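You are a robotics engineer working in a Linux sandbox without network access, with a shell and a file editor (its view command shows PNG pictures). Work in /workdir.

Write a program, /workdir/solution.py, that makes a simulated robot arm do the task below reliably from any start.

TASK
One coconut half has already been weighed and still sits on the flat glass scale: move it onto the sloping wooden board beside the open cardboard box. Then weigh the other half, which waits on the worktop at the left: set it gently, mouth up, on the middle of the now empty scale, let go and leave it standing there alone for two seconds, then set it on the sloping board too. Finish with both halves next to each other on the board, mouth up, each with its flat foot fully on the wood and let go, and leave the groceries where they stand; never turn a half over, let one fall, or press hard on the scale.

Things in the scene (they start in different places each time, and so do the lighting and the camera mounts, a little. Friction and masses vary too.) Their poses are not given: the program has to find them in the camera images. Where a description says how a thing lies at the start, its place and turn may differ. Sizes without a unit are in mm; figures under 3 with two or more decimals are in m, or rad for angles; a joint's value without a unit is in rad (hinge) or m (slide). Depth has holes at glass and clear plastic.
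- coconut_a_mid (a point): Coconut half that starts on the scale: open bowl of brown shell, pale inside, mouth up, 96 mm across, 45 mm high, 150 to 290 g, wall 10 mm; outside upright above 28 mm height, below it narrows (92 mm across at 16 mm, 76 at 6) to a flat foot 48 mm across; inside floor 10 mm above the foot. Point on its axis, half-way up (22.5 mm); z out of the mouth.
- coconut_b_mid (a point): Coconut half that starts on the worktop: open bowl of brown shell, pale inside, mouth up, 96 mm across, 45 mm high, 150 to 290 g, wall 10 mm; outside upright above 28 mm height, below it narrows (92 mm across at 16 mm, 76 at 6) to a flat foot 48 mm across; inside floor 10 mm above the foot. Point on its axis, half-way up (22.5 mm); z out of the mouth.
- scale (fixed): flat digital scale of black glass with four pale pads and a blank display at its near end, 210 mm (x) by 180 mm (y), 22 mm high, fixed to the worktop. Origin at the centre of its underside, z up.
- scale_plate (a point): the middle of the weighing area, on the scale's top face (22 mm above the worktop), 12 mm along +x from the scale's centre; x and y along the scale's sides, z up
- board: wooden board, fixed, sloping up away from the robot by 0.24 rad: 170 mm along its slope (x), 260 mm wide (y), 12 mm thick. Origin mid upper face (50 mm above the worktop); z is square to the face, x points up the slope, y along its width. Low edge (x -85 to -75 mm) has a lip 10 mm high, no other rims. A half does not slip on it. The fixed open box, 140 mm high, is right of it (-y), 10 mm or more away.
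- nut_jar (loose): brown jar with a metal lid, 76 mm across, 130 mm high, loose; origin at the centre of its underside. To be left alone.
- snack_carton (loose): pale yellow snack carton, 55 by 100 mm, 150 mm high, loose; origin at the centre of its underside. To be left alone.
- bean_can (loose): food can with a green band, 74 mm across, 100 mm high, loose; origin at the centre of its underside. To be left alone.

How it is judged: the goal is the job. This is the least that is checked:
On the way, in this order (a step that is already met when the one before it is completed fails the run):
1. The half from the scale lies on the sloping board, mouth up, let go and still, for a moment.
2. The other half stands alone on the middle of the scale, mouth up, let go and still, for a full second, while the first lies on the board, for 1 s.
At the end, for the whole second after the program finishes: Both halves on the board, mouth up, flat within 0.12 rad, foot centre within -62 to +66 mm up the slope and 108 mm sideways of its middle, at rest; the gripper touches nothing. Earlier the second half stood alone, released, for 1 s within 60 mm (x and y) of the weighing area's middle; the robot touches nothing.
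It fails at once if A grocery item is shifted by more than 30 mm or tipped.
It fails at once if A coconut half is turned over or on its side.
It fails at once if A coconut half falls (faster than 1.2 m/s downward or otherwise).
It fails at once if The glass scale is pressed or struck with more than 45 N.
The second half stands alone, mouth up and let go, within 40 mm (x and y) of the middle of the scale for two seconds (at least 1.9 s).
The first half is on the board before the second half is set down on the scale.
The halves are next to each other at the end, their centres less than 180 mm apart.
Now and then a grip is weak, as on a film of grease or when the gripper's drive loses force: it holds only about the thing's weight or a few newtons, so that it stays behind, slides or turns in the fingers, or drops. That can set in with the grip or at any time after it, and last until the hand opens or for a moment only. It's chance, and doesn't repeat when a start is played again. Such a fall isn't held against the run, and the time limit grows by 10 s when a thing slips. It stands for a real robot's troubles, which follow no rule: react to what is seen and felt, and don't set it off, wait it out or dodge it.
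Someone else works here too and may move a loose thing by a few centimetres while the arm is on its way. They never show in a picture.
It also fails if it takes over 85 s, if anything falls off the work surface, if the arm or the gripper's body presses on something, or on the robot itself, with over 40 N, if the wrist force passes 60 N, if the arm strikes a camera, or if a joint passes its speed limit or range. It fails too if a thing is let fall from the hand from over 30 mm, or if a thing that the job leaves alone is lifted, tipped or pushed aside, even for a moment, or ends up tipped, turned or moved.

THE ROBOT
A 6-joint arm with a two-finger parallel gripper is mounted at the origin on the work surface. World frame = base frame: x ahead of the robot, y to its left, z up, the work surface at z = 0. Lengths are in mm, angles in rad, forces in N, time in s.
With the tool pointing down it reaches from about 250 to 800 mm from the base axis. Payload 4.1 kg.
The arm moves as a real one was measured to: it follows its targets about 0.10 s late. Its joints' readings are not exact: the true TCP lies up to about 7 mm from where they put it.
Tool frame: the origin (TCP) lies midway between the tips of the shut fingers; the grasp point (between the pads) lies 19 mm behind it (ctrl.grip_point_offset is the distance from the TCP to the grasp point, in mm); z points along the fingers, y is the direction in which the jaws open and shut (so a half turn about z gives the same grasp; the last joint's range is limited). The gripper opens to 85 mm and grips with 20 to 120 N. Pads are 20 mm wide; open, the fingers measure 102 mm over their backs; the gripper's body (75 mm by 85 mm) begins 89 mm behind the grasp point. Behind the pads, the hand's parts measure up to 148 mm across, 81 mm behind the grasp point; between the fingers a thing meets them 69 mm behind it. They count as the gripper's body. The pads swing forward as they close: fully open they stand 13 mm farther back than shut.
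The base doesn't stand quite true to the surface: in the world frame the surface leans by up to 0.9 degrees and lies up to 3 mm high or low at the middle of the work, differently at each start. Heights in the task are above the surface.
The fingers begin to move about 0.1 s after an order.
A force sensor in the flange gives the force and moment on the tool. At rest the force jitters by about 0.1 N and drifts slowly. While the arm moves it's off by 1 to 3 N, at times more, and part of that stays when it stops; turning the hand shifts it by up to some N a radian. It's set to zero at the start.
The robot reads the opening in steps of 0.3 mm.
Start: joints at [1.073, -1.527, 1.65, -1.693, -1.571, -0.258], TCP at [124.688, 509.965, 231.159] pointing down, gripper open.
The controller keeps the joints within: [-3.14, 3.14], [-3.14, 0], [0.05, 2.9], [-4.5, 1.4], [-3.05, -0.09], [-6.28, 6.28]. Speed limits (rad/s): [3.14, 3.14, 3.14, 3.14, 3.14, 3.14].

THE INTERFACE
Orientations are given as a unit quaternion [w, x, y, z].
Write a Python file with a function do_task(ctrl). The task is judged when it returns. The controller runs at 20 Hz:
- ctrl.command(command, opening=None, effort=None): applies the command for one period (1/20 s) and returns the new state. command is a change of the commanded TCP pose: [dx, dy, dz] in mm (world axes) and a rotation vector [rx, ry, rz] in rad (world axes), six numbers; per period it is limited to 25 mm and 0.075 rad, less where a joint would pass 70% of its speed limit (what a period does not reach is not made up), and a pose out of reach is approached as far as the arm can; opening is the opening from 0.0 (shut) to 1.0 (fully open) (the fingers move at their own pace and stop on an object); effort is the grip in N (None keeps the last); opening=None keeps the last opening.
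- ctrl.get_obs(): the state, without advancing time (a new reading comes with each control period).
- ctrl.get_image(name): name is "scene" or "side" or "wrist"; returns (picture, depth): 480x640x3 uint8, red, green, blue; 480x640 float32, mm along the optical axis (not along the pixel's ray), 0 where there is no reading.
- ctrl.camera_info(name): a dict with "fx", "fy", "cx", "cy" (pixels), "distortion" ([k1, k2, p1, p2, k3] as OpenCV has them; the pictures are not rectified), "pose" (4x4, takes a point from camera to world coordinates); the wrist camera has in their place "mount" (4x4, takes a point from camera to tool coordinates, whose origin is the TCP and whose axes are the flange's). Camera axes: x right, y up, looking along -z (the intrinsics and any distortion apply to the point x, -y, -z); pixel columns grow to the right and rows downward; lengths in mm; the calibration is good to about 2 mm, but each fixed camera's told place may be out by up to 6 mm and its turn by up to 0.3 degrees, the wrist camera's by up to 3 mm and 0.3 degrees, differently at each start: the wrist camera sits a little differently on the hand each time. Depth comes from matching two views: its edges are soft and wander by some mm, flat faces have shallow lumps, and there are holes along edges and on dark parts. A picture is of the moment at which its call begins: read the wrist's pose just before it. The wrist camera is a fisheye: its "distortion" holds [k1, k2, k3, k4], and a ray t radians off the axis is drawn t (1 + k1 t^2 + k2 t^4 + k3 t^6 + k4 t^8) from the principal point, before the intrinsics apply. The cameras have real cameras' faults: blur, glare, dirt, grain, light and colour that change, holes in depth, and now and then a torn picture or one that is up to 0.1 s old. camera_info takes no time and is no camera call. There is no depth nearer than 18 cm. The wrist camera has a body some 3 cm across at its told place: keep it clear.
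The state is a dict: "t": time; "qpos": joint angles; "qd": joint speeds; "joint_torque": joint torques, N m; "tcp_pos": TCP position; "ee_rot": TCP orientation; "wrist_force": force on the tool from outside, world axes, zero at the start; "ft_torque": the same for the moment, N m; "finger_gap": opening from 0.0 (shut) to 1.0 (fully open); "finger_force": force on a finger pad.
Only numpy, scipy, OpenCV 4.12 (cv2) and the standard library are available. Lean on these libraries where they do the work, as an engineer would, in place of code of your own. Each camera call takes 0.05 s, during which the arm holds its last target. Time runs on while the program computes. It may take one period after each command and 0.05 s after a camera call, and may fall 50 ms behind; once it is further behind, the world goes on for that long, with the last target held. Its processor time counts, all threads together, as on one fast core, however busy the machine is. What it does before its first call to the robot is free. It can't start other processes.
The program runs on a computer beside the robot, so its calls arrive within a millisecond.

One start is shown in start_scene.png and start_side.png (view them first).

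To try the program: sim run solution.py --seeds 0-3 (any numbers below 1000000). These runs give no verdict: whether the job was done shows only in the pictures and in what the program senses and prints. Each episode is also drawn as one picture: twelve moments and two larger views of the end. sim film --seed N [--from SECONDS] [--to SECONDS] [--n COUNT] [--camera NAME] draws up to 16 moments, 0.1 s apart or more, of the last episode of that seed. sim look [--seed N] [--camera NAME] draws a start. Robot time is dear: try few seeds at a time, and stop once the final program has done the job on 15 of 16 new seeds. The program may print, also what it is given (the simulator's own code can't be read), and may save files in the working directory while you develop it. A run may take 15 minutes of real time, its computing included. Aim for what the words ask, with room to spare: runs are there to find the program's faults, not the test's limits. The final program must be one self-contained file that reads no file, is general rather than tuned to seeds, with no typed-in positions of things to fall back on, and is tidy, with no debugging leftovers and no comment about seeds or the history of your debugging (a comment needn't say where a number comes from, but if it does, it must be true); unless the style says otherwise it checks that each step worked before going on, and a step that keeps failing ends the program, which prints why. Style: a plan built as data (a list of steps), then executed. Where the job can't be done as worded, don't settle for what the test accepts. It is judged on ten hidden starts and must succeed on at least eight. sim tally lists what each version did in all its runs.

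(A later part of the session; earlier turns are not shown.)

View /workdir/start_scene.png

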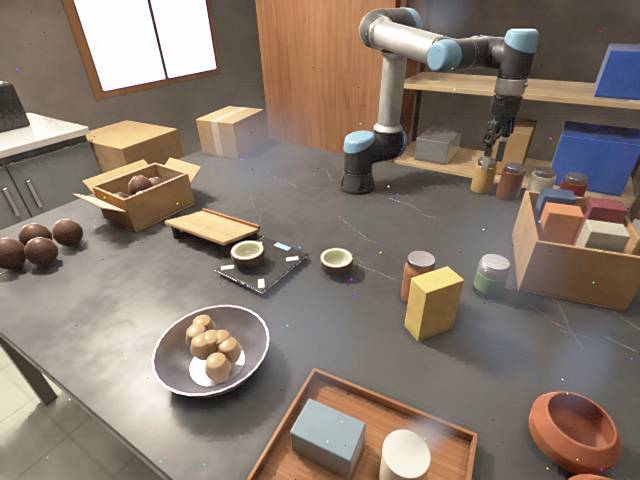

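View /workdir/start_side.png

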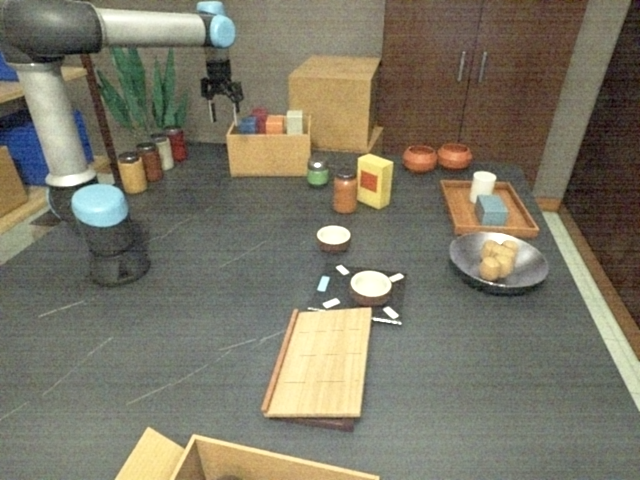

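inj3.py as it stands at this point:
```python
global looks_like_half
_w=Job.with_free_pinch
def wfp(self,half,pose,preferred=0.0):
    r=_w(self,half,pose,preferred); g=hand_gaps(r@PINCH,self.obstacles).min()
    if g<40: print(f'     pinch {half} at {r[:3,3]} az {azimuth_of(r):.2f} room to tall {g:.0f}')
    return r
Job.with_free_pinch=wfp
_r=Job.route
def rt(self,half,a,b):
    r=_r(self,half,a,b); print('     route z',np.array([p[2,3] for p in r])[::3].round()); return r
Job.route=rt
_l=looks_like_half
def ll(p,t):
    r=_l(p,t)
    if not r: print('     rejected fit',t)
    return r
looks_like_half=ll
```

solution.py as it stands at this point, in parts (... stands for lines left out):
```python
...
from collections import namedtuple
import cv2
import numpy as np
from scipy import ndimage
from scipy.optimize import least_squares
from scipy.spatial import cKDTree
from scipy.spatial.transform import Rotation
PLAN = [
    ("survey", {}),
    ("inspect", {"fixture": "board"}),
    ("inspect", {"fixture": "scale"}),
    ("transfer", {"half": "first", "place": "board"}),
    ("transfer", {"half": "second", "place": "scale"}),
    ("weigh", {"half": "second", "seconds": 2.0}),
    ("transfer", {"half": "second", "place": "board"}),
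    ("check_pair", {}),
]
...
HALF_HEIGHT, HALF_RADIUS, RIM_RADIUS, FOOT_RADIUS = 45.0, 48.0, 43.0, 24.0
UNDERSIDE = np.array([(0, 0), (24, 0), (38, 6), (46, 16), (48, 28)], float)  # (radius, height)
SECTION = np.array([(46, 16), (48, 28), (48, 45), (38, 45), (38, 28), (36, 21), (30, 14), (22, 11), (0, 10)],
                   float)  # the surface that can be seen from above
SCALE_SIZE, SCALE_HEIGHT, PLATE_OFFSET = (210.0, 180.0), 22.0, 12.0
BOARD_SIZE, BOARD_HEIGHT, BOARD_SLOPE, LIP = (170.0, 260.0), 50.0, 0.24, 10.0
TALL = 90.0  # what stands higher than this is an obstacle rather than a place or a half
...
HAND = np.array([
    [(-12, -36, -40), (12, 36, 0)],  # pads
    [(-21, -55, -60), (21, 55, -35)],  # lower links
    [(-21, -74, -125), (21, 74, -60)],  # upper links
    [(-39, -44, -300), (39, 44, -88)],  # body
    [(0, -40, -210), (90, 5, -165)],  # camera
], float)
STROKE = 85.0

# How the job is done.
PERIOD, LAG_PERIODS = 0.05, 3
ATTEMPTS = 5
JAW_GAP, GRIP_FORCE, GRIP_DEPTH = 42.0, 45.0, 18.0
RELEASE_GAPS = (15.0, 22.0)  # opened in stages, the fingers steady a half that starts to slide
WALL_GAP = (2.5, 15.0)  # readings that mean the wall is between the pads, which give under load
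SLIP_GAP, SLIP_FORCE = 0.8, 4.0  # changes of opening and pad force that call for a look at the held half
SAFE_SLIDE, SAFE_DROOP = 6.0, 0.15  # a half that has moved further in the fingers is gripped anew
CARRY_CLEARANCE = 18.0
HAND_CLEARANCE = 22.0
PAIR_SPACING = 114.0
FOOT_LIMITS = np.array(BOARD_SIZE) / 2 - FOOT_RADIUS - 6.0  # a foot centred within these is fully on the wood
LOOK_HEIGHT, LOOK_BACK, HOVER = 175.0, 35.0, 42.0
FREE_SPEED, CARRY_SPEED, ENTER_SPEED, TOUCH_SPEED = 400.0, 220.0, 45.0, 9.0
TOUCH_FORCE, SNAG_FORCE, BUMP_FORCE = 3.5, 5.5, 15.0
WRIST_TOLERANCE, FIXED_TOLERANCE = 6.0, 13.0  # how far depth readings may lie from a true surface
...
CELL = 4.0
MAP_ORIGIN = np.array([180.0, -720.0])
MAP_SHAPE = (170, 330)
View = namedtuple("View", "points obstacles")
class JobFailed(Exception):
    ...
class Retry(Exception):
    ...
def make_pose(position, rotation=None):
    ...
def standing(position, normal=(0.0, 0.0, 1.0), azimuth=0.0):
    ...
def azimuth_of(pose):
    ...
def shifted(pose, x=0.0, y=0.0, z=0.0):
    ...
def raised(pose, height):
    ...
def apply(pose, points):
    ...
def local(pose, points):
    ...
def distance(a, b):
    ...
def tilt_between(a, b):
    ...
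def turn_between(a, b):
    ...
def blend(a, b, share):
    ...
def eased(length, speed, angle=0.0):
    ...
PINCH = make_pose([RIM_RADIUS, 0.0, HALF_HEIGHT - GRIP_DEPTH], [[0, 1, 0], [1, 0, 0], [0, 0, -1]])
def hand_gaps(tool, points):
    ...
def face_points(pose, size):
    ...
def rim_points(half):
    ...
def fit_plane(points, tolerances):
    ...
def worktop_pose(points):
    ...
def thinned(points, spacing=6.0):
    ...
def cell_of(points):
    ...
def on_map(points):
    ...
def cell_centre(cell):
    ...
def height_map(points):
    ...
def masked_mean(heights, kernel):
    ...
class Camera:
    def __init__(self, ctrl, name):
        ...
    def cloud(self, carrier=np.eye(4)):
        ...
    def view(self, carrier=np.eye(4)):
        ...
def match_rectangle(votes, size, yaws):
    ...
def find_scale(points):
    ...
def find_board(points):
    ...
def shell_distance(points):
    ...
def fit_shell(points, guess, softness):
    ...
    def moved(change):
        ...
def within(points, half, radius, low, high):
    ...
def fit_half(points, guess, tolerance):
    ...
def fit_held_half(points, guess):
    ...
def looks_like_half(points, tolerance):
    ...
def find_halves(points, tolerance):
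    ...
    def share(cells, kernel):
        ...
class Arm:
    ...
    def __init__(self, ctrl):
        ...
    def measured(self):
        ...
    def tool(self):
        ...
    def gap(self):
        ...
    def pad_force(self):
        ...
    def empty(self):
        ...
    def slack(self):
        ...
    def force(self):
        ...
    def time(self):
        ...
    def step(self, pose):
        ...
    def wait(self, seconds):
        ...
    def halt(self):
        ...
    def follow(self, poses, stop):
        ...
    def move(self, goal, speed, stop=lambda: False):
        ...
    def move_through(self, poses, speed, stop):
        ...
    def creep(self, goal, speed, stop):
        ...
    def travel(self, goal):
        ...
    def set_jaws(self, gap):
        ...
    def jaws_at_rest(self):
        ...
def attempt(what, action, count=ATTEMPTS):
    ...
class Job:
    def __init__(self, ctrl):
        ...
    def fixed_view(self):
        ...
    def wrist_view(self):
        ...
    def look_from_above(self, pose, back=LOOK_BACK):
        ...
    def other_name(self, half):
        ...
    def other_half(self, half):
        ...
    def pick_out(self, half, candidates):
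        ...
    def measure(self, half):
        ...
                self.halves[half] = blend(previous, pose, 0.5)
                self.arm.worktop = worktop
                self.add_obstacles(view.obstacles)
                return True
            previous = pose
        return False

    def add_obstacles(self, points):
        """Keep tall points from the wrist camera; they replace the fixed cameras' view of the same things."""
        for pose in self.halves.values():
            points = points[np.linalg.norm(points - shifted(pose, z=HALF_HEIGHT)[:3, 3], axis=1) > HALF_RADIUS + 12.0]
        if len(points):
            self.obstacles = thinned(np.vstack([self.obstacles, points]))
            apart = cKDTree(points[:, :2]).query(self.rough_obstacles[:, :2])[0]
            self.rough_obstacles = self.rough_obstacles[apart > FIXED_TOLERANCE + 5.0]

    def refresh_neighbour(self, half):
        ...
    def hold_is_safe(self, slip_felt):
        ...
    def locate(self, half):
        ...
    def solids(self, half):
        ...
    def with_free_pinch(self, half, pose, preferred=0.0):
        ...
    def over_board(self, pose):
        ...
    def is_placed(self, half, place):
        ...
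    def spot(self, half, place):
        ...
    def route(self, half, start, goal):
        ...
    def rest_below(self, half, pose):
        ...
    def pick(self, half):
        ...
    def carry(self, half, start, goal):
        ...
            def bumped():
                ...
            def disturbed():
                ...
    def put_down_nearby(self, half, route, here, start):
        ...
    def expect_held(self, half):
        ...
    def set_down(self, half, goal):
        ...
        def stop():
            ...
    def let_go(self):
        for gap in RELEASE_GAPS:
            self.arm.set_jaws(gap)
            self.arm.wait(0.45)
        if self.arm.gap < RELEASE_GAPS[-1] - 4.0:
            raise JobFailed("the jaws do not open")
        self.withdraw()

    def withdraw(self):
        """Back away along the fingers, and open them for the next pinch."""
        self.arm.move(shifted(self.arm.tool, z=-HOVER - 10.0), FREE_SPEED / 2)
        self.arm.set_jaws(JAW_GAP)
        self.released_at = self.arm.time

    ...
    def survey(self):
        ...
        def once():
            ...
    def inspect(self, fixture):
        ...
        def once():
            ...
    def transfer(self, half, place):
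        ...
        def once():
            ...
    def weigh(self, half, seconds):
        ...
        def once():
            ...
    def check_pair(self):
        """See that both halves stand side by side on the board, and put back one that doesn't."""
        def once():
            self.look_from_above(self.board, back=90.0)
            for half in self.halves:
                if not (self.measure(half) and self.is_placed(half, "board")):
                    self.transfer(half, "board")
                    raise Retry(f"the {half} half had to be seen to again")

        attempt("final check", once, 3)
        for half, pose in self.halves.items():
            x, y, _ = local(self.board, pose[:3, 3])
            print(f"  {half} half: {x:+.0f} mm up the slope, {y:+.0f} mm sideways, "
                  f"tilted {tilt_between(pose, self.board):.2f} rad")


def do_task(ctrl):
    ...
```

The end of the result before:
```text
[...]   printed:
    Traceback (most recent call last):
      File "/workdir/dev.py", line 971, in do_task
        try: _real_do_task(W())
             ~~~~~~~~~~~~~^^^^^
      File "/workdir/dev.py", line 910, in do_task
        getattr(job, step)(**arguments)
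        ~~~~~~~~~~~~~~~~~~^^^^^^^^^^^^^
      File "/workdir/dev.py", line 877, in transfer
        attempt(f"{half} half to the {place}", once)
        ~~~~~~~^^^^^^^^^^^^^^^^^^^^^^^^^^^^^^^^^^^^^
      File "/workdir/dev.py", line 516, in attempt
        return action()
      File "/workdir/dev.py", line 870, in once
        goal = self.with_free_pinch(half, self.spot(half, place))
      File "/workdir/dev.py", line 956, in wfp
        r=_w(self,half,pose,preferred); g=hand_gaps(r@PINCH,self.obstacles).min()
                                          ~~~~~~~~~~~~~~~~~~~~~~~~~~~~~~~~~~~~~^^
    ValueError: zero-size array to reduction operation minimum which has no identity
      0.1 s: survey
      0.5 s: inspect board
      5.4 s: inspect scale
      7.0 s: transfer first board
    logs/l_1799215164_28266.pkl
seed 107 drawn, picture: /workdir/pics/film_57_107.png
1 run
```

```bash
cd /workdir; wc -l solution.py; grep -o "def [a-z_]*" solution.py | sort | uniq -d; sed -i 's/hand_gaps(r@PINCH,self.obstacles).min()/hand_gaps(r@PINCH,np.vstack([self.obstacles,self.rough_obstacles])).min(initial=99)/' inj3.py
python3 mkdev.py 0 inj3.py; for s in 100 103 105 107; do sim run dev.py --seeds $s > out_$s.txt & done; wait; cat out_*.txt | grep -v -e set_down -e measure -e letgo -e " hold "; rm out_*
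```

```text
914 solution.py
def __init__
def once
seed 100: ran (49.4 s, 0.45 s of it while the program computed)
  peaks (forces smoothed over 0.04 s; joint_speed as a share of its limit): {'wrist_N': 11.68, 'joint_speed': 0.44}
  printed:
      0.1 s: survey
      0.5 s: inspect board
      5.7 s: inspect scale
      7.8 s: transfer first board
         8.8+2.8 pick gap 8.2 az 0.00 maxF [ 4.77  3.94 11.27]
         route z [40. 40. 41. 41. 41. 42. 41. 37. 26. 29. 41. 53. 65. 72. 72. 71. 71. 70. 69. 69. 68. 68.]
         11.6+4.8 carry gap 8.2 az -0.00 maxF [3.44 3.76 8.76]
     20.6 s: transfer second scale
         24.0+2.8 pick gap 8.2 az -0.00 maxF [1.47 1.51 8.36]
         route z [18. 18. 18. 18. 18. 21. 31. 40. 40. 40. 40. 40. 40.]
         26.8+3.1 carry gap 8.2 az 0.00 maxF [1.82 1.65 6.73]
     34.1 s: weigh second 2.0
     35.4 s: transfer second board
         36.1+2.8 pick gap 7.6 az 0.00 maxF [ 4.4   5.68 13.77]
         route z [40. 40. 41. 41. 42. 41. 33. 22. 24. 35. 47. 58. 67. 67. 67. 67. 67.]
         38.9+3.8 carry gap 7.3 az -0.00 maxF [ 3.87  3.81 10.5 ]
     47.0 s: check_pair
      first half: -1 mm up the slope, -57 mm sideways, tilted 0.01 rad
      second half: -1 mm up the slope, +58 mm sideways, tilted 0.00 rad
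     48.1 s: done
    logs/l_1799215232_31292.pkl
seed 100 drawn, picture: /workdir/pics/film_63_100.png
1 run
seed 103: ran (51.78 s, 0.47 s of it while the program computed)
  peaks (forces smoothed over 0.04 s; joint_speed as a share of its limit): {'wrist_N': 11.06, 'joint_speed': 0.45}; upsets: ['coconut_b was moved 18 mm at 9.0 s']
  printed:
      0.1 s: survey
      0.5 s: inspect board
      5.6 s: inspect scale
      7.6 s: transfer first board
         8.6+2.8 pick gap 9.0 az 0.00 maxF [ 6.15  1.55 11.41]
         route z [40. 40. 41. 41. 41. 41. 41. 37. 39. 51. 63. 71. 71. 70. 70. 70. 69. 69. 69. 68.]
         11.4+4.4 carry gap 8.7 az 0.01 maxF [5.34 1.79 9.34]
     20.1 s: transfer second scale
         23.0+2.7 pick gap 8.7 az 0.00 maxF [2.91 2.12 8.07]
         route z [18. 19. 27. 38. 40. 40. 40. 40. 40.]
         25.7+2.5 carry gap 8.7 az -0.00 maxF [2.01 2.78 7.1 ]
     32.5 s: weigh second 2.0
     33.8 s: transfer second board
         38.6+2.8 pick gap 8.5 az -0.00 maxF [ 6.23  3.54 10.26]
         route z [40. 40. 41. 41. 42. 42. 42. 36. 42. 54. 66. 74. 73. 72. 70. 69.]
         41.4+3.6 carry gap 8.2 az 0.01 maxF [4.52 2.99 7.92]
     49.3 s: check_pair
      first half: -51 mm up the slope, -57 mm sideways, tilted 0.00 rad
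      second half: -35 mm up the slope, +56 mm sideways, tilted 0.01 rad
     50.5 s: done
    logs/l_1799215239_31284.pkl
seed 103 drawn, picture: /workdir/pics/film_62_103.png
1 run
seed 105: ran (51.93 s, 0.57 s of it while the program computed)
  peaks (forces smoothed over 0.04 s; joint_speed as a share of its limit): {'wrist_N': 12.51, 'joint_speed': 0.47}; upsets: ['coconut_b was moved 29 mm at 22.5 s']
  printed:
      0.1 s: survey
      0.5 s: inspect board
      5.3 s: inspect scale
      7.3 s: transfer first board
         8.4+2.8 pick gap 7.9 az 0.00 maxF [ 7.27  2.44 13.38]
         route z [40. 40. 41. 41. 41. 42. 42. 41. 32. 37. 49. 61. 71. 71. 71. 70. 70. 69. 69. 68. 68. 67.]
         11.1+4.7 carry gap 7.6 az -0.00 maxF [ 6.36  2.02 10.68]
     20.0 s: transfer second scale
         pinch second at [588.52 363.86   0.43] az -1.57 room to tall 18
         pinch second at [585.17 359.51   0.41] az -1.57 room to tall 23
         pinch second at [585.01 359.35   0.46] az -1.57 room to tall 23
         23.4+5.8 pick gap 8.2 az -1.57 maxF [3.63 5.19 8.29]
         route z [18. 18. 18. 18. 18. 18. 24. 36. 40. 40. 40. 40. 40.]
         29.2+3.4 carry gap 8.2 az 0.00 maxF [3.56 4.32 6.19]
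     36.9 s: weigh second 2.0
     38.2 s: transfer second board
         38.9+2.8 pick gap 8.2 az 0.00 maxF [ 7.77  1.83 11.28]
         route z [40. 41. 41. 41. 42. 41. 33. 38. 50. 62. 72. 74. 72. 70. 68.]
         41.7+3.6 carry gap 7.3 az -0.00 maxF [6.39 1.87 9.24]
     49.5 s: check_pair
      first half: -1 mm up the slope, -58 mm sideways, tilted 0.00 rad
      second half: -1 mm up the slope, +55 mm sideways, tilted 0.00 rad
     50.6 s: done
    logs/l_1799215238_31283.pkl
seed 105 drawn, picture: /workdir/pics/film_61_105.png
1 run
seed 107: ran (45.76 s, 0.56 s of it while the program computed)
  peaks (forces smoothed over 0.04 s; joint_speed as a share of its limit): {'wrist_N': 9.33, 'joint_speed': 0.44}
  printed:
      0.1 s: survey
      0.5 s: inspect board
      5.4 s: inspect scale
      7.0 s: transfer first board
         7.8+2.7 pick gap 9.3 az 0.00 maxF [3.66 1.75 9.88]
         route z [48. 58. 70. 81. 84. 82. 80. 78. 76. 74. 72. 70. 69.]
         10.6+3.5 carry gap 9.0 az -0.01 maxF [2.23 2.44 7.76]
     18.2 s: transfer second scale
         21.1+2.8 pick gap 7.9 az 0.00 maxF [2.15 2.64 9.59]
         route z [18. 18. 18. 18. 18. 18. 23. 35. 40. 40. 40. 40. 40.]
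         23.9+3.1 carry gap 7.6 az -0.00 maxF [2.11 2.59 7.45]
     31.2 s: weigh second 2.0
     32.5 s: transfer second board
         33.2+2.9 pick gap 7.0 az -0.00 maxF [ 3.05  4.46 11.42]
         route z [40. 41. 45. 57. 69. 79. 80. 77. 74. 70. 68.]
         36.1+2.8 carry gap 7.0 az -0.01 maxF [2.66 2.12 7.68]
     43.2 s: check_pair
      first half: -48 mm up the slope, -56 mm sideways, tilted 0.00 rad
      second half: -7 mm up the slope, +59 mm sideways, tilted 0.00 rad
     44.5 s: done
    logs/l_1799215235_31288.pkl
seed 107 drawn, picture: /workdir/pics/film_64_107.png
1 run
```

```bash
cd /workdir; cat > inj6.py <<'E'
ST={}
def track(job,n,label,dt=.05):
    out=[]
    for i in range(n):
        P=job.wrist.cloud()[0]; tool=np.linalg.inv(job.arm.worktop)@job.arm.measured()
        P=P[np.abs(P[:,:2]).max(1)<120]; P=P[(np.abs(P[:,0])>15)|(np.abs(P[:,1])>30)|(P[:,2]>4)]
        r=fit_held_half(P,np.linalg.inv(tool)@ST['g'])
        if r is not None:
            ST['g']=tool@r; q=np.linalg.inv(job.board)@ST['g']; out.append(f'{q[0,3]:.1f}/{q[0,2]*100:+.1f}')
        else: out.append('?')
        job.arm.wait(dt)
    print('    ',label,*out,f'pad {job.arm.pad_force:.2f} F {job.arm.force}')
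def let_go(self):
    arm=self.arm; V=ST['v']
    ST['g']=arm.tool@np.linalg.inv(self.hold); track(self,1,'touch')
    if 'level' in V:
        arm.move(make_pose(arm.tool[:3,3],(self.halves['first']@PINCH)[:3,:3]),10); track(self,1,'level')
    if 'slow' in V:
        for g in np.arange(8,15,.7): arm.set_jaws(g)
    for g in ((15,22) if 'wide' not in V else (15,22,30)):
        arm.set_jaws(g); arm.wait(.1); track(self,4,f'gap {g}')
    self.withdraw(); track(self,8,'away',.15)
Job.let_go=let_go
def exp(c):
    job=Job(c); job.survey(); job.inspect('board')
    for V in ('plain','slow','level slow','plain','slow','level slow'):
        ST['v']=V; print(V)
        job.locate('first'); goal=job.with_free_pinch('first',job.spot('first','board'))
        try: job.carry('first',job.pick('first'),goal); job.set_down('first',goal); job.halves['first']=standing(ST['g'][:3,3],job.board[:3,2])
        except Retry as e: print(e)
global _real_do_task
_real_do_task=exp
E
python3 mkdev.py 0 inj6.py; for s in 103 107; do sim run dev.py --seeds $s > out_$s.txt & done; wait; cat out_*.txt | grep -v -e set_down -e measure -e letgo -e " hold " -e " pick " -e " carry "; rm out_*
```

```text
seed 103: ran (75.28 s, 0.38 s of it while the program computed)
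  peaks (forces smoothed over 0.04 s; joint_speed as a share of its limit): {'wrist_N': 11.12, 'joint_speed': 0.45}; upsets: ['coconut_b was moved 18 mm at 8.3 s']
  printed:
    plain
         touch -0.2/+0.7 pad 43.36 F [-1.7   0.9   2.36]
         gap 15 0.2/-0.3 -0.4/-0.6 -0.4/-0.6 -0.5/-0.7 pad 0.08 F [-0.79  0.22  0.56]
         gap 22 -0.4/-0.5 -0.6/-0.3 -0.4/-0.3 -0.4/-0.5 pad 0.00 F [-0.43  0.21  0.63]
         away -0.6/-0.1 -0.9/-0.2 -1.0/-0.3 -0.9/+0.1 -0.8/-0.2 -0.8/-0.1 -0.9/-0.2 -0.7/-0.3 pad 0.00 F [-0.02  0.57  0.55]
    slow
         touch -0.3/+1.0 pad 42.13 F [-0.73  0.93  1.02]
         gap 15 0.1/-0.4 0.2/-0.8 0.2/-0.7 0.3/-0.8 pad 0.00 F [-0.32  0.79 -0.16]
         gap 22 0.1/-0.4 -0.1/+0.1 0.1/-0.5 0.1/-0.1 pad 0.00 F [-0.07  0.74 -0.21]
         away 0.0/-0.1 -0.4/+0.0 -0.2/-0.2 -0.3/-0.2 -0.3/-0.2 -0.2/-0.2 -0.1/-0.3 -0.3/-0.2 pad 0.00 F [ 0.08  0.18 -0.23]
    level slow
         touch -0.2/+0.9 pad 42.17 F [-1.38  1.24  0.44]
         level 0.1/-1.4 pad 45.32 F [-3.12  2.36  6.99]
         gap 15 -0.1/-0.7 0.2/-1.2 0.0/-0.6 0.1/-0.9 pad 0.00 F [0.02 0.99 0.2 ]
         gap 22 0.0/-0.6 -0.2/-0.3 -0.1/-0.4 -0.2/-0.5 pad 0.00 F [-0.21  0.91  0.32]
         away -0.3/-0.3 -0.2/-0.5 -0.8/-0.1 -0.9/+0.1 -0.9/+0.1 -0.9/+0.2 -0.4/-0.2 -0.6/-0.1 pad 0.00 F [-0.12  0.86 -0.45]
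    plain
         touch -0.2/+1.0 pad 42.29 F [-1.42  1.47  1.53]
         gap 15 0.3/-0.8 -0.5/-0.8 -0.6/-0.9 -0.5/-1.1 pad 0.17 F [-0.22  0.62 -0.51]
         gap 22 -0.7/-0.5 -0.7/-0.7 -1.1/-0.4 -1.3/-0.3 pad 0.00 F [-0.42  0.54 -0.18]
         away -5.5/-0.1 -7.1/-0.3 -9.2/-0.1 -11.2/-0.5 -13.9/-0.3 -17.1/+0.1 -19.6/-0.4 -22.8/-0.7 pad 0.00 F [-0.24  0.18 -0.34]
    slow
         touch 0.9/-1.7 pad 51.99 F [-0.82  0.94  0.66]
         gap 15 -0.5/-0.8 -0.7/-0.6 -1.3/-0.6 -1.5/-0.6 pad 0.03 F [0.04 0.57 0.18]
         gap 22 -2.0/+0.0 -2.0/-0.7 -2.0/-0.3 -2.1/-0.2 pad 0.00 F [-0.18  0.6   0.09]
         away -2.1/-0.4 -2.3/-0.1 -2.3/-0.2 -2.2/-0.2 -2.3/+0.1 -2.5/+0.0 -2.4/-0.3 -2.1/-0.3 pad 0.00 F [ 0.27  0.75 -0.52]
    level slow
         touch -0.2/+0.8 pad 42.61 F [-1.87  0.88  1.23]
         level -0.1/-1.1 pad 47.61 F [-3.88  2.08  7.63]
         gap 15 -0.0/-1.0 0.0/-0.9 0.2/-1.0 0.2/-1.3 pad 0.00 F [ 0.12 -0.04 -0.49]
         gap 22 -0.1/-0.4 -0.1/-0.4 -0.1/-0.5 0.2/-0.9 pad 0.00 F [ 0.11  0.26 -0.45]
         away -0.2/-0.1 -0.5/-0.2 -0.7/+0.1 -0.6/-0.2 -0.4/-0.4 -0.6/-0.2 -0.6/-0.0 -0.5/-0.3 pad 0.00 F [ 0.    0.78 -0.24]
    logs/l_1799215386_8645.pkl
seed 103 drawn, picture: /workdir/pics/film_66_103.png
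1 run
seed 107: ran (71.7 s, 0.3 s of it while the program computed)
  peaks (forces smoothed over 0.04 s; joint_speed as a share of its limit): {'wrist_N': 10.2, 'joint_speed': 0.44}
  printed:
    plain
         touch -0.4/+1.2 pad 41.99 F [0.19 1.58 1.77]
         gap 15 -0.1/+0.1 -0.6/-0.4 -0.6/-0.7 -0.6/-0.9 pad 0.13 F [1.23 1.16 0.56]
         gap 22 -0.9/-0.1 -1.9/-0.4 -4.1/-0.3 -4.2/-0.3 pad 0.19 F [1.14 1.21 0.5 ]
         away -4.4/-0.2 -4.7/-0.0 -4.7/+0.1 -4.7/+0.1 -4.7/-0.2 -4.6/-0.1 -4.8/+0.3 -4.6/-0.3 pad 0.00 F [ 1.25  0.79 -0.05]
    slow
         touch -3.0/-3.7 pad 5.95 F [0.36 1.06 1.9 ]
         gap 15 -4.9/-1.5 -5.0/-1.4 -5.3/-0.8 -5.1/-1.0 pad 0.00 F [0.73 0.97 0.66]
         gap 22 -5.1/-1.0 -5.1/-1.0 -5.1/-0.8 -5.1/-0.9 pad 0.00 F [0.92 0.91 0.58]
         away -5.6/-0.0 -6.2/+0.3 -5.9/+0.1 -6.0/-0.1 -6.0/-0.1 -5.9/+0.0 -5.9/-0.1 -6.0/-0.2 pad 0.00 F [1.15 0.24 0.06]
    the half slipped in the fingers or met something, and was put down
    level slow
         touch -0.1/+0.8 pad 44.10 F [0.33 0.67 1.14]
         level 0.2/-1.4 pad 47.89 F [-2.97  2.47  9.83]
         gap 15 0.3/-1.2 0.1/-0.4 0.3/-1.2 0.2/-0.8 pad 0.00 F [1.32 1.03 0.33]
         gap 22 0.2/-0.3 0.1/-0.6 0.1/-0.2 0.2/-0.8 pad 0.00 F [1.39 0.96 0.64]
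         away -0.4/-0.0 -0.6/-0.1 -0.5/-0.2 -0.7/+0.1 -0.7/-0.0 -0.6/-0.2 -0.7/+0.2 -0.6/-0.0 pad 0.00 F [1.08 0.82 0.47]
    plain
         touch -0.1/+0.6 pad 43.60 F [ 0.72 -0.11  0.83]
         gap 15 0.5/-0.7 -0.6/-0.5 -1.9/-0.7 -1.9/-0.5 pad 0.17 F [0.78 0.34 0.13]
         gap 22 -2.0/-0.8 -3.2/-0.6 -5.2/-0.4 -5.6/+0.5 pad 0.18 F [0.85 0.13 0.17]
         away -5.5/-0.3 -5.6/-0.2 -5.9/+0.1 -5.9/+0.0 -5.7/-0.1 -5.8/-0.1 -5.9/+0.1 -5.8/+0.2 pad 0.00 F [1.51 0.48 0.4 ]
    slow
         touch 0.1/-0.1 pad 43.98 F [0.41 0.71 0.79]
         gap 15 0.5/-0.9 0.5/-0.8 0.4/-0.6 0.3/-0.8 pad 0.00 F [1.13 0.22 0.34]
         gap 22 0.3/-0.4 0.3/-0.5 0.2/-0.5 0.4/-0.7 pad 0.00 F [1.2  0.41 0.17]
         away -0.3/+0.1 -0.6/+0.3 -0.4/-0.0 -0.5/+0.2 -0.3/-0.1 -0.4/+0.2 -0.3/-0.1 -0.5/+0.1 pad 0.00 F [1.37 0.63 0.49]
    level slow
         touch -0.0/+0.3 pad 44.01 F [0.83 0.55 1.36]
         level -0.1/-0.8 pad 47.99 F [-3.09  2.56  9.85]
         gap 15 0.1/-0.6 0.3/-1.2 0.1/-0.7 -0.0/-0.4 pad 0.00 F [0.91 0.87 1.03]
         gap 22 0.1/-0.4 0.1/-0.7 0.2/-0.9 -0.2/+0.1 pad 0.00 F [0.89 0.85 0.64]
         away -0.3/+0.0 -0.8/+0.0 -0.5/+0.0 -0.6/-0.1 -0.7/-0.2 -0.4/-0.3 -0.7/-0.1 -0.8/+0.5 pad 0.00 F [1.24 0.7  0.43]
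    logs/l_1799215399_8642.pkl
seed 107 drawn, picture: /workdir/pics/film_65_107.png
1 run
```

```bash
cd /workdir; python3 - <<'E'
s=open('solution.py').read()
def rep(a,b,n=1):
    global s
    assert s.count(a)==n,(a,s.count(a))
    s=s.replace(a,b)
def between(a,b,new):
    global s
    i=s.index(a); j=s.index(b,i); s=s[:i]+new+s[j:]
rep("RELEASE_GAPS = (15.0, 22.0)  # opened in stages, the fingers steady a half that starts to slide\n",
    "LOOSE_GAP, CLEAR_GAP, RELEASE_SPEED = 15.0, 22.0, 14.0\n")
between("    def let_go","    def withdraw",'''    def let_go(self):
        """Ease the grip off slowly: a sudden release can set a half sliding down the board."""
        for gap in np.arange(self.arm.gap, LOOSE_GAP, RELEASE_SPEED * PERIOD):
            self.arm.set_jaws(gap)
        for gap in (LOOSE_GAP, CLEAR_GAP):
            self.arm.set_jaws(gap)
            self.arm.wait(0.35)
        if self.arm.gap < CLEAR_GAP - 4.0:
            raise JobFailed("the jaws do not open")
        self.withdraw()

''')
rep('''    def add_obstacles(self''','''    def measure_at_rest(self, half):
        """Measure the half until it has stopped moving; False if it isn't seen or doesn't stop."""
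        for _ in range(12):
            before = self.halves[half]
            self.arm.wait(0.4)
            if not self.measure(half):
                return False
            if distance(self.halves[half], before) < 1.5:
                return True
        return False

    def add_obstacles(self''')
rep('''if not (self.measure(half) and self.is_placed(half, "board")):''','''if not (self.measure_at_rest(half) and self.is_placed(half, "board")):''')
rep("See that both halves stand side by side","See that both halves stand still, side by side")
open('solution.py','w').write(s)
E
awk 'length>120{print FILENAME": "FNR}' solution.py; sim run solution.py --seeds 200-207 | grep -v -e "s: survey" -e "s: inspect" -e "s: transfer" -e "s: weigh" -e "s: check" -e printed -e drawn
```

```text
seed 200: ran (46.65 s, 0.5 s of it while the program computed)
  peaks (forces smoothed over 0.04 s; joint_speed as a share of its limit): {'wrist_N': 9.64, 'joint_speed': 0.45}
      first half: -1 mm up the slope, -57 mm sideways, tilted 0.00 rad
      second half: -1 mm up the slope, +58 mm sideways, tilted 0.00 rad
     45.4 s: done
seed 201: ran (48.97 s, 0.52 s of it while the program computed)
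  peaks (forces smoothed over 0.04 s; joint_speed as a share of its limit): {'wrist_N': 9.08, 'joint_speed': 0.4}
      first half: +0 mm up the slope, -58 mm sideways, tilted 0.00 rad
      second half: +0 mm up the slope, +56 mm sideways, tilted 0.00 rad
     47.7 s: done
seed 202: ran (49.82 s, 0.47 s of it while the program computed)
  peaks (forces smoothed over 0.04 s; joint_speed as a share of its limit): {'wrist_N': 10.1, 'joint_speed': 0.51}
      first half: -0 mm up the slope, -58 mm sideways, tilted 0.00 rad
      second half: -0 mm up the slope, +56 mm sideways, tilted 0.01 rad
     48.5 s: done
seed 203: ran (47.09 s, 0.49 s of it while the program computed)
  peaks (forces smoothed over 0.04 s; joint_speed as a share of its limit): {'wrist_N': 13.24, 'joint_speed': 0.43}; upsets: ['coconut_b was moved 23 mm at 21.0 s']
      first half: -1 mm up the slope, -57 mm sideways, tilted 0.00 rad
      second half: -1 mm up the slope, +58 mm sideways, tilted 0.01 rad
     45.8 s: done
seed 204: ran (57.89 s, 0.44 s of it while the program computed)
  peaks (forces smoothed over 0.04 s; joint_speed as a share of its limit): {'wrist_N': 9.27, 'joint_speed': 0.49}
      second half to the scale: the half slipped in the fingers or met something, and was put down
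      first half: -1 mm up the slope, -58 mm sideways, tilted 0.01 rad
      second half: -1 mm up the slope, +55 mm sideways, tilted 0.00 rad
     56.6 s: done
seed 205: ran (47.61 s, 0.46 s of it while the program computed)
  peaks (forces smoothed over 0.04 s; joint_speed as a share of its limit): {'wrist_N': 7.71, 'joint_speed': 0.48}; upsets: ['coconut_b was moved 21 mm at 20.6 s']
      first half: -0 mm up the slope, -57 mm sideways, tilted 0.00 rad
      second half: +0 mm up the slope, +56 mm sideways, tilted 0.00 rad
     46.3 s: done
seed 206: ran (57.91 s, 0.46 s of it while the program computed)
  peaks (forces smoothed over 0.04 s; joint_speed as a share of its limit): {'wrist_N': 10.25, 'joint_speed': 0.44}; upsets: ['coconut_b was moved 22 mm at 30.4 s']
      first half to the board: the half slipped in the fingers or met something, and was put down
      first half: -1 mm up the slope, -57 mm sideways, tilted 0.00 rad
      second half: -1 mm up the slope, +58 mm sideways, tilted 0.00 rad
     56.6 s: done
seed 207: ran (49.63 s, 0.47 s of it while the program computed)
  peaks (forces smoothed over 0.04 s; joint_speed as a share of its limit): {'wrist_N': 8.47, 'joint_speed': 0.58}; upsets: ['coconut_b was moved 16 mm at 9.2 s']
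      first half: -1 mm up the slope, -56 mm sideways, tilted 0.00 rad
      second half: -1 mm up the slope, +58 mm sideways, tilted 0.00 rad
     48.3 s: done
8 run
```

```bash
cd /workdir; sim run solution.py --seeds 208-215 | grep -v -e "s: survey" -e "s: inspect" -e "s: transfer" -e "s: weigh" -e "s: check" -e printed -e drawn
python3 - <<'E'
import cv2,glob,numpy as np
T=[]
for s in range(200,216):
    f=max(glob.glob(f'pics/film_*_{s}.png'),key=lambda f:int(f.split('_')[1])); im=cv2.imread(f)
    a=cv2.resize(im[0:225,0:300][50:190,30:250],None,fx=1.1,fy=1.1); b=cv2.resize(im[450:675,900:1200][50:190,30:250],None,fx=1.1,fy=1.1)
    w=cv2.resize(im[675+100:675+260,200:400],(242,154)); sd=cv2.resize(im[675+130:,680:1100],(242,154))
    t=np.vstack([np.hstack([a,b]),np.hstack([w,sd])]); cv2.putText(t,str(s),(4,18),0,.6,(0,255,255),2); T.append(t)
cv2.imwrite('pics/ends.png',np.vstack([np.hstack(T[i:i+4]) for i in range(0,16,4)]))
E
```

View /workdir/pics/ends.png

```text
seed 208: ran (46.43 s, 0.47 s of it while the program computed)
  peaks (forces smoothed over 0.04 s; joint_speed as a share of its limit): {'wrist_N': 10.26, 'joint_speed': 0.41}
      first half: +0 mm up the slope, -56 mm sideways, tilted 0.00 rad
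      second half: -0 mm up the slope, +58 mm sideways, tilted 0.00 rad
     45.1 s: done
seed 209: ran (49.18 s, 0.47 s of it while the program computed)
  peaks (forces smoothed over 0.04 s; joint_speed as a share of its limit): {'wrist_N': 9.41, 'joint_speed': 0.41}
      first half: -0 mm up the slope, -57 mm sideways, tilted 0.00 rad
      second half: -1 mm up the slope, +56 mm sideways, tilted 0.00 rad
     47.9 s: done
seed 210: ran (49.43 s, 0.48 s of it while the program computed)
  peaks (forces smoothed over 0.04 s; joint_speed as a share of its limit): {'wrist_N': 9.98, 'joint_speed': 0.49}; upsets: ['coconut_b was moved 23 mm at 22.0 s']
      first half: -1 mm up the slope, -57 mm sideways, tilted 0.00 rad
      second half: -1 mm up the slope, +56 mm sideways, tilted 0.00 rad
     48.1 s: done
seed 211: ran (49.04 s, 0.44 s of it while the program computed)
  peaks (forces smoothed over 0.04 s; joint_speed as a share of its limit): {'wrist_N': 10.46, 'joint_speed': 0.5}; upsets: ['coconut_b was moved 22 mm at 9.9 s']
      first half: +0 mm up the slope, -57 mm sideways, tilted 0.00 rad
      second half: -0 mm up the slope, +58 mm sideways, tilted 0.00 rad
     47.7 s: done
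seed 212: ran (49.87 s, 0.47 s of it while the program computed)
  peaks (forces smoothed over 0.04 s; joint_speed as a share of its limit): {'wrist_N': 10.03, 'joint_speed': 0.44}
      first half: +0 mm up the slope, -58 mm sideways, tilted 0.00 rad
      second half: +0 mm up the slope, +56 mm sideways, tilted 0.00 rad
     48.6 s: done
seed 213: ran (56.84 s, 0.44 s of it while the program computed)
  peaks (forces smoothed over 0.04 s; joint_speed as a share of its limit): {'wrist_N': 10.41, 'joint_speed': 0.51}
      first half: -0 mm up the slope, -56 mm sideways, tilted 0.00 rad
      second half: +0 mm up the slope, +58 mm sideways, tilted 0.00 rad
     55.5 s: done
seed 214: ran (59.39 s, 0.44 s of it while the program computed)
  peaks (forces smoothed over 0.04 s; joint_speed as a share of its limit): {'wrist_N': 13.6, 'joint_speed': 0.43}; upsets: ['coconut_b was moved 24 mm at 31.2 s']
      first half to the board: the half slipped in the fingers or met something, and was put down
      first half: +0 mm up the slope, -57 mm sideways, tilted 0.01 rad
      second half: +0 mm up the slope, +57 mm sideways, tilted 0.00 rad
     58.1 s: done
seed 215: ran (50.61 s, 0.46 s of it while the program computed)
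  peaks (forces smoothed over 0.04 s; joint_speed as a share of its limit): {'wrist_N': 10.5, 'joint_speed': 0.52}; upsets: ['coconut_b was moved 25 mm at 21.4 s']
      first half: -0 mm up the slope, -58 mm sideways, tilted 0.00 rad
      second half: -1 mm up the slope, +55 mm sideways, tilted 0.00 rad
     49.3 s: done
8 run
```

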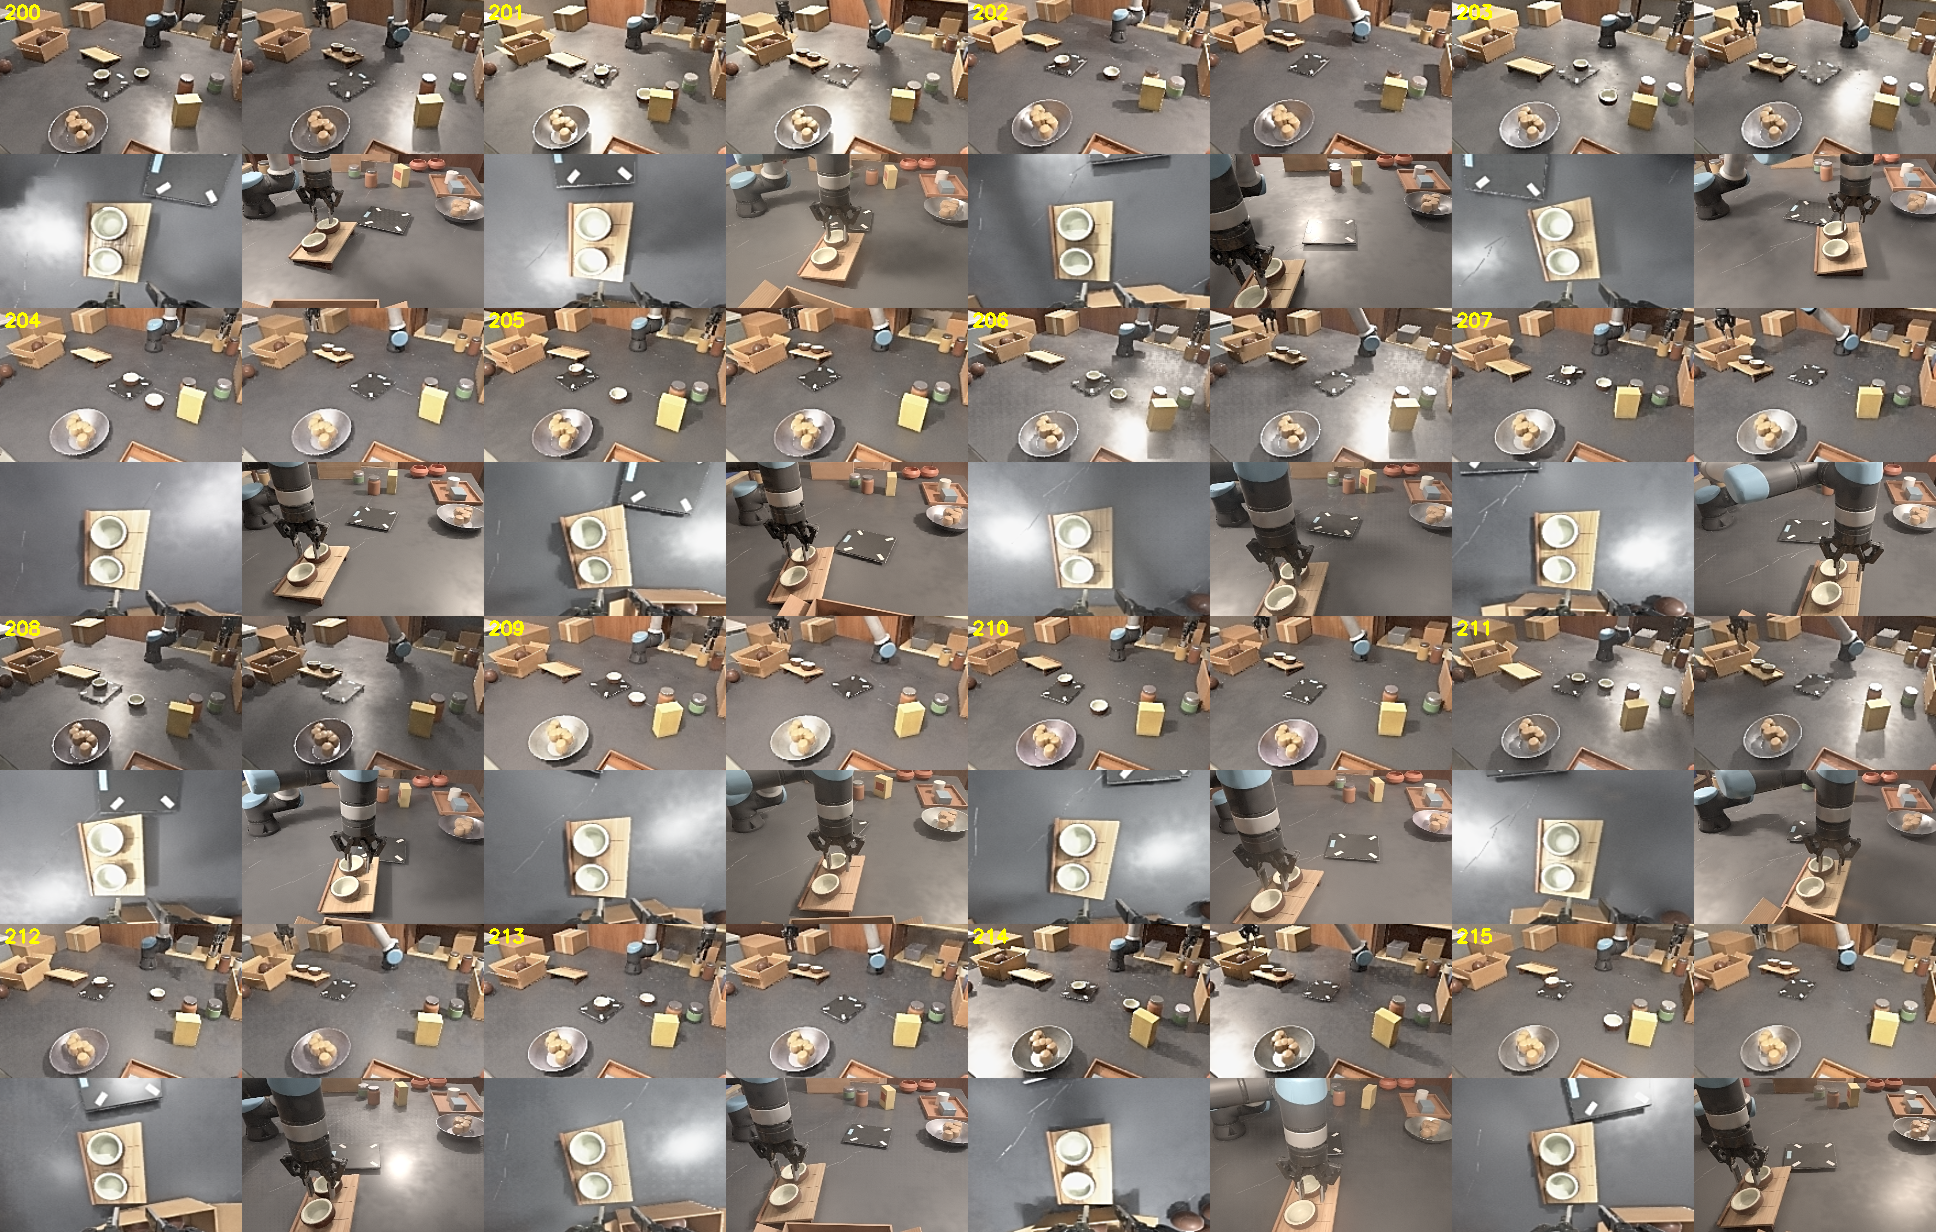

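```bash
cd /workdir; sim tally | tail -25; sim film --seed 213 --from 19 --to 40 --n 16 --camera side; cp $(ls -t pics/part_*_213.png | head -1) pics/p213.png; sed -n 1,75p solution.py; grep -n "#" solution.py | sed -n 18,60p; mkdir -p dev_tools; mv probe*.py v.py geo.py prof.py off*.py tr.py hv.py ob.py inhand.py inj*.py i5.py mkdev.py dev.py dev_a.py data d2 logs dev_tools/; ls
```

View /workdir/pics/p213.png

```text
versions 1-3: 6 runs
version 4, dev.py: 3 runs, on seeds 0-2; peak wrist force 11 N, highest fall 0 mm, largest shift of a thing to be left alone 0 mm
version 5, dev.py: 4 runs, on seeds 3-6; peak wrist force 12 N, highest fall 0 mm, largest shift of a thing to be left alone 0 mm
version 6, dev.py: 2 runs, on seeds 4-5; peak wrist force 11 N, highest fall 31 mm, largest shift of a thing to be left alone 0 mm
version 7, probe2.py: 24 runs, on seeds 5-28; peak wrist force 0 N, highest fall 0 mm, largest shift of a thing to be left alone 0 mm
version 8, dev.py: 5 runs, on seeds 14,16-17,27-28; peak wrist force 14 N, highest fall 0 mm, largest shift of a thing to be left alone 0 mm
version 9, solution.py: 8 runs, on seeds 100-107; peak wrist force 12 N, highest fall 2 mm, largest shift of a thing to be left alone 0 mm
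version 10, dev.py: 1 runs, on seeds 105; peak wrist force 1 N, highest fall 0 mm, largest shift of a thing to be left alone 0 mm
version 11, dev_a.py: 3 runs, on seeds 100,103,107; peak wrist force 11 N, highest fall 0 mm, largest shift of a thing to be left alone 0 mm
version 12, dev.py: 4 runs, on seeds 100,103,105,107; peak wrist force 1 N, highest fall 0 mm, largest shift of a thing to be left alone 0 mm
version 13, dev.py: 4 runs, on seeds 100,103,105,107; peak wrist force 12 N, highest fall 0 mm, largest shift of a thing to be left alone 0 mm
version 14, dev.py: 2 runs, on seeds 103,107; peak wrist force 11 N, highest fall 0 mm, largest shift of a thing to be left alone 0 mm
version 15, solution.py as it stands: 16 runs, on seeds 200-215; peak wrist force 14 N, highest fall 0 mm, largest shift of a thing to be left alone 0 mm
picture: /workdir/pics/part_4_213.png
"""Move one coconut half from the scale to the board, weigh the other, and put it beside the first.

The halves are wider than the jaws, so they are pinched by the rim. Everything is found in depth
pictures: roughly with the fixed cameras, then exactly with the wrist camera. Poses are 4x4 matrices
in the worktop frame (the base frame levelled to the measured surface); units are mm, rad, N and s.
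A half's pose has its origin in the middle of the foot, z out of the mouth and x towards the pinch.
"""
from collections import namedtuple

import cv2
import numpy as np
from scipy import ndimage
from scipy.optimize import least_squares
from scipy.spatial import cKDTree
from scipy.spatial.transform import Rotation

PLAN = [
    ("survey", {}),
    ("inspect", {"fixture": "board"}),
    ("inspect", {"fixture": "scale"}),
    ("transfer", {"half": "first", "place": "board"}),
    ("transfer", {"half": "second", "place": "scale"}),
    ("weigh", {"half": "second", "seconds": 2.0}),
    ("transfer", {"half": "second", "place": "board"}),
    ("check_pair", {}),
]

# The things.
HALF_HEIGHT, HALF_RADIUS, RIM_RADIUS, FOOT_RADIUS = 45.0, 48.0, 43.0, 24.0
UNDERSIDE = np.array([(0, 0), (24, 0), (38, 6), (46, 16), (48, 28)], float)  # (radius, height)
SECTION = np.array([(46, 16), (48, 28), (48, 45), (38, 45), (38, 28), (36, 21), (30, 14), (22, 11), (0, 10)],
                   float)  # the surface that can be seen from above
SCALE_SIZE, SCALE_HEIGHT, PLATE_OFFSET = (210.0, 180.0), 22.0, 12.0
BOARD_SIZE, BOARD_HEIGHT, BOARD_SLOPE, LIP = (170.0, 260.0), 50.0, 0.24, 10.0
TALL = 90.0  # what stands higher than this is an obstacle rather than a place or a half

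# The hand as boxes in the tool frame, each (low corner, high corner).
HAND = np.array([
    [(-12, -36, -40), (12, 36, 0)],  # pads
    [(-21, -55, -60), (21, 55, -35)],  # lower links
    [(-21, -74, -125), (21, 74, -60)],  # upper links
    [(-39, -44, -300), (39, 44, -88)],  # body
    [(0, -40, -210), (90, 5, -165)],  # camera
], float)
STROKE = 85.0

# How the job is done.
PERIOD, LAG_PERIODS = 0.05, 3
ATTEMPTS = 5
JAW_GAP, GRIP_FORCE, GRIP_DEPTH = 42.0, 45.0, 18.0
LOOSE_GAP, CLEAR_GAP, RELEASE_SPEED = 15.0, 22.0, 14.0
WALL_GAP = (2.5, 15.0)  # readings that mean the wall is between the pads, which give under load
SLIP_GAP, SLIP_FORCE = 0.8, 4.0  # changes of opening and pad force that call for a look at the held half
SAFE_SLIDE, SAFE_DROOP = 6.0, 0.15  # a half that has moved further in the fingers is gripped anew
CARRY_CLEARANCE = 18.0
HAND_CLEARANCE = 22.0
PAIR_SPACING = 114.0
FOOT_LIMITS = np.array(BOARD_SIZE) / 2 - FOOT_RADIUS - 6.0  # a foot centred within these is fully on the wood
LOOK_HEIGHT, LOOK_BACK, HOVER = 175.0, 35.0, 42.0
FREE_SPEED, CARRY_SPEED, ENTER_SPEED, TOUCH_SPEED = 400.0, 220.0, 45.0, 9.0
TOUCH_FORCE, SNAG_FORCE, BUMP_FORCE = 3.5, 5.5, 15.0
WRIST_TOLERANCE, FIXED_TOLERANCE = 6.0, 13.0  # how far depth readings may lie from a true surface

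# The height map covers the arm's reach ahead of its base.
CELL = 4.0
MAP_ORIGIN = np.array([180.0, -720.0])
MAP_SHAPE = (170, 330)

View = namedtuple("View", "points obstacles")


class JobFailed(Exception):
    """The job can't go on."""


80:# ---------------------------------------------------------------------------------------- geometry
143:# The tool in the frame of a half that it holds: pointing down, jaws across the wall.
164:# -------------------------------------------------------------------------------------- perception
392:# ------------------------------------------------------------------------------------------ motion
510:# --------------------------------------------------------------------------------------------- job
530:        self.obstacles = np.empty((0, 3))  # seen by the wrist camera
531:        self.rough_obstacles = np.empty((0, 3))  # seen only by the fixed cameras
532:        self.hold = PINCH  # the tool in the frame of the held half
535:    # Seeing.
643:    # Choosing.
652:                continue  # the short way there would wind up the last joint
700:        # A neighbour at either end is only left or approached, never passed over.
731:    # Handling.
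822:        # The force reading is off while the arm moves, so only a force that lasts at rest is a touch.
848:    # The steps of the plan.
dev_tools
pics
solution.py
start_scene.png
start_side.png
```

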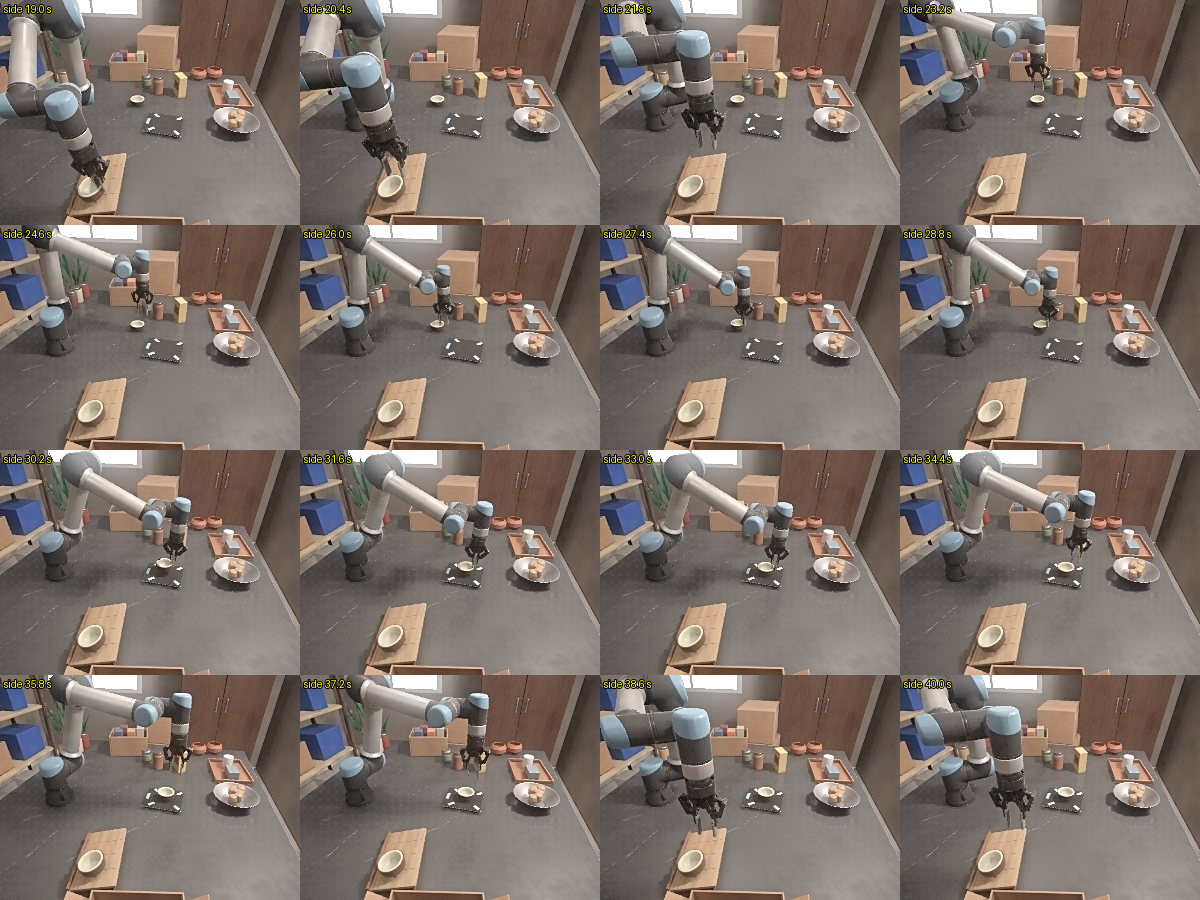

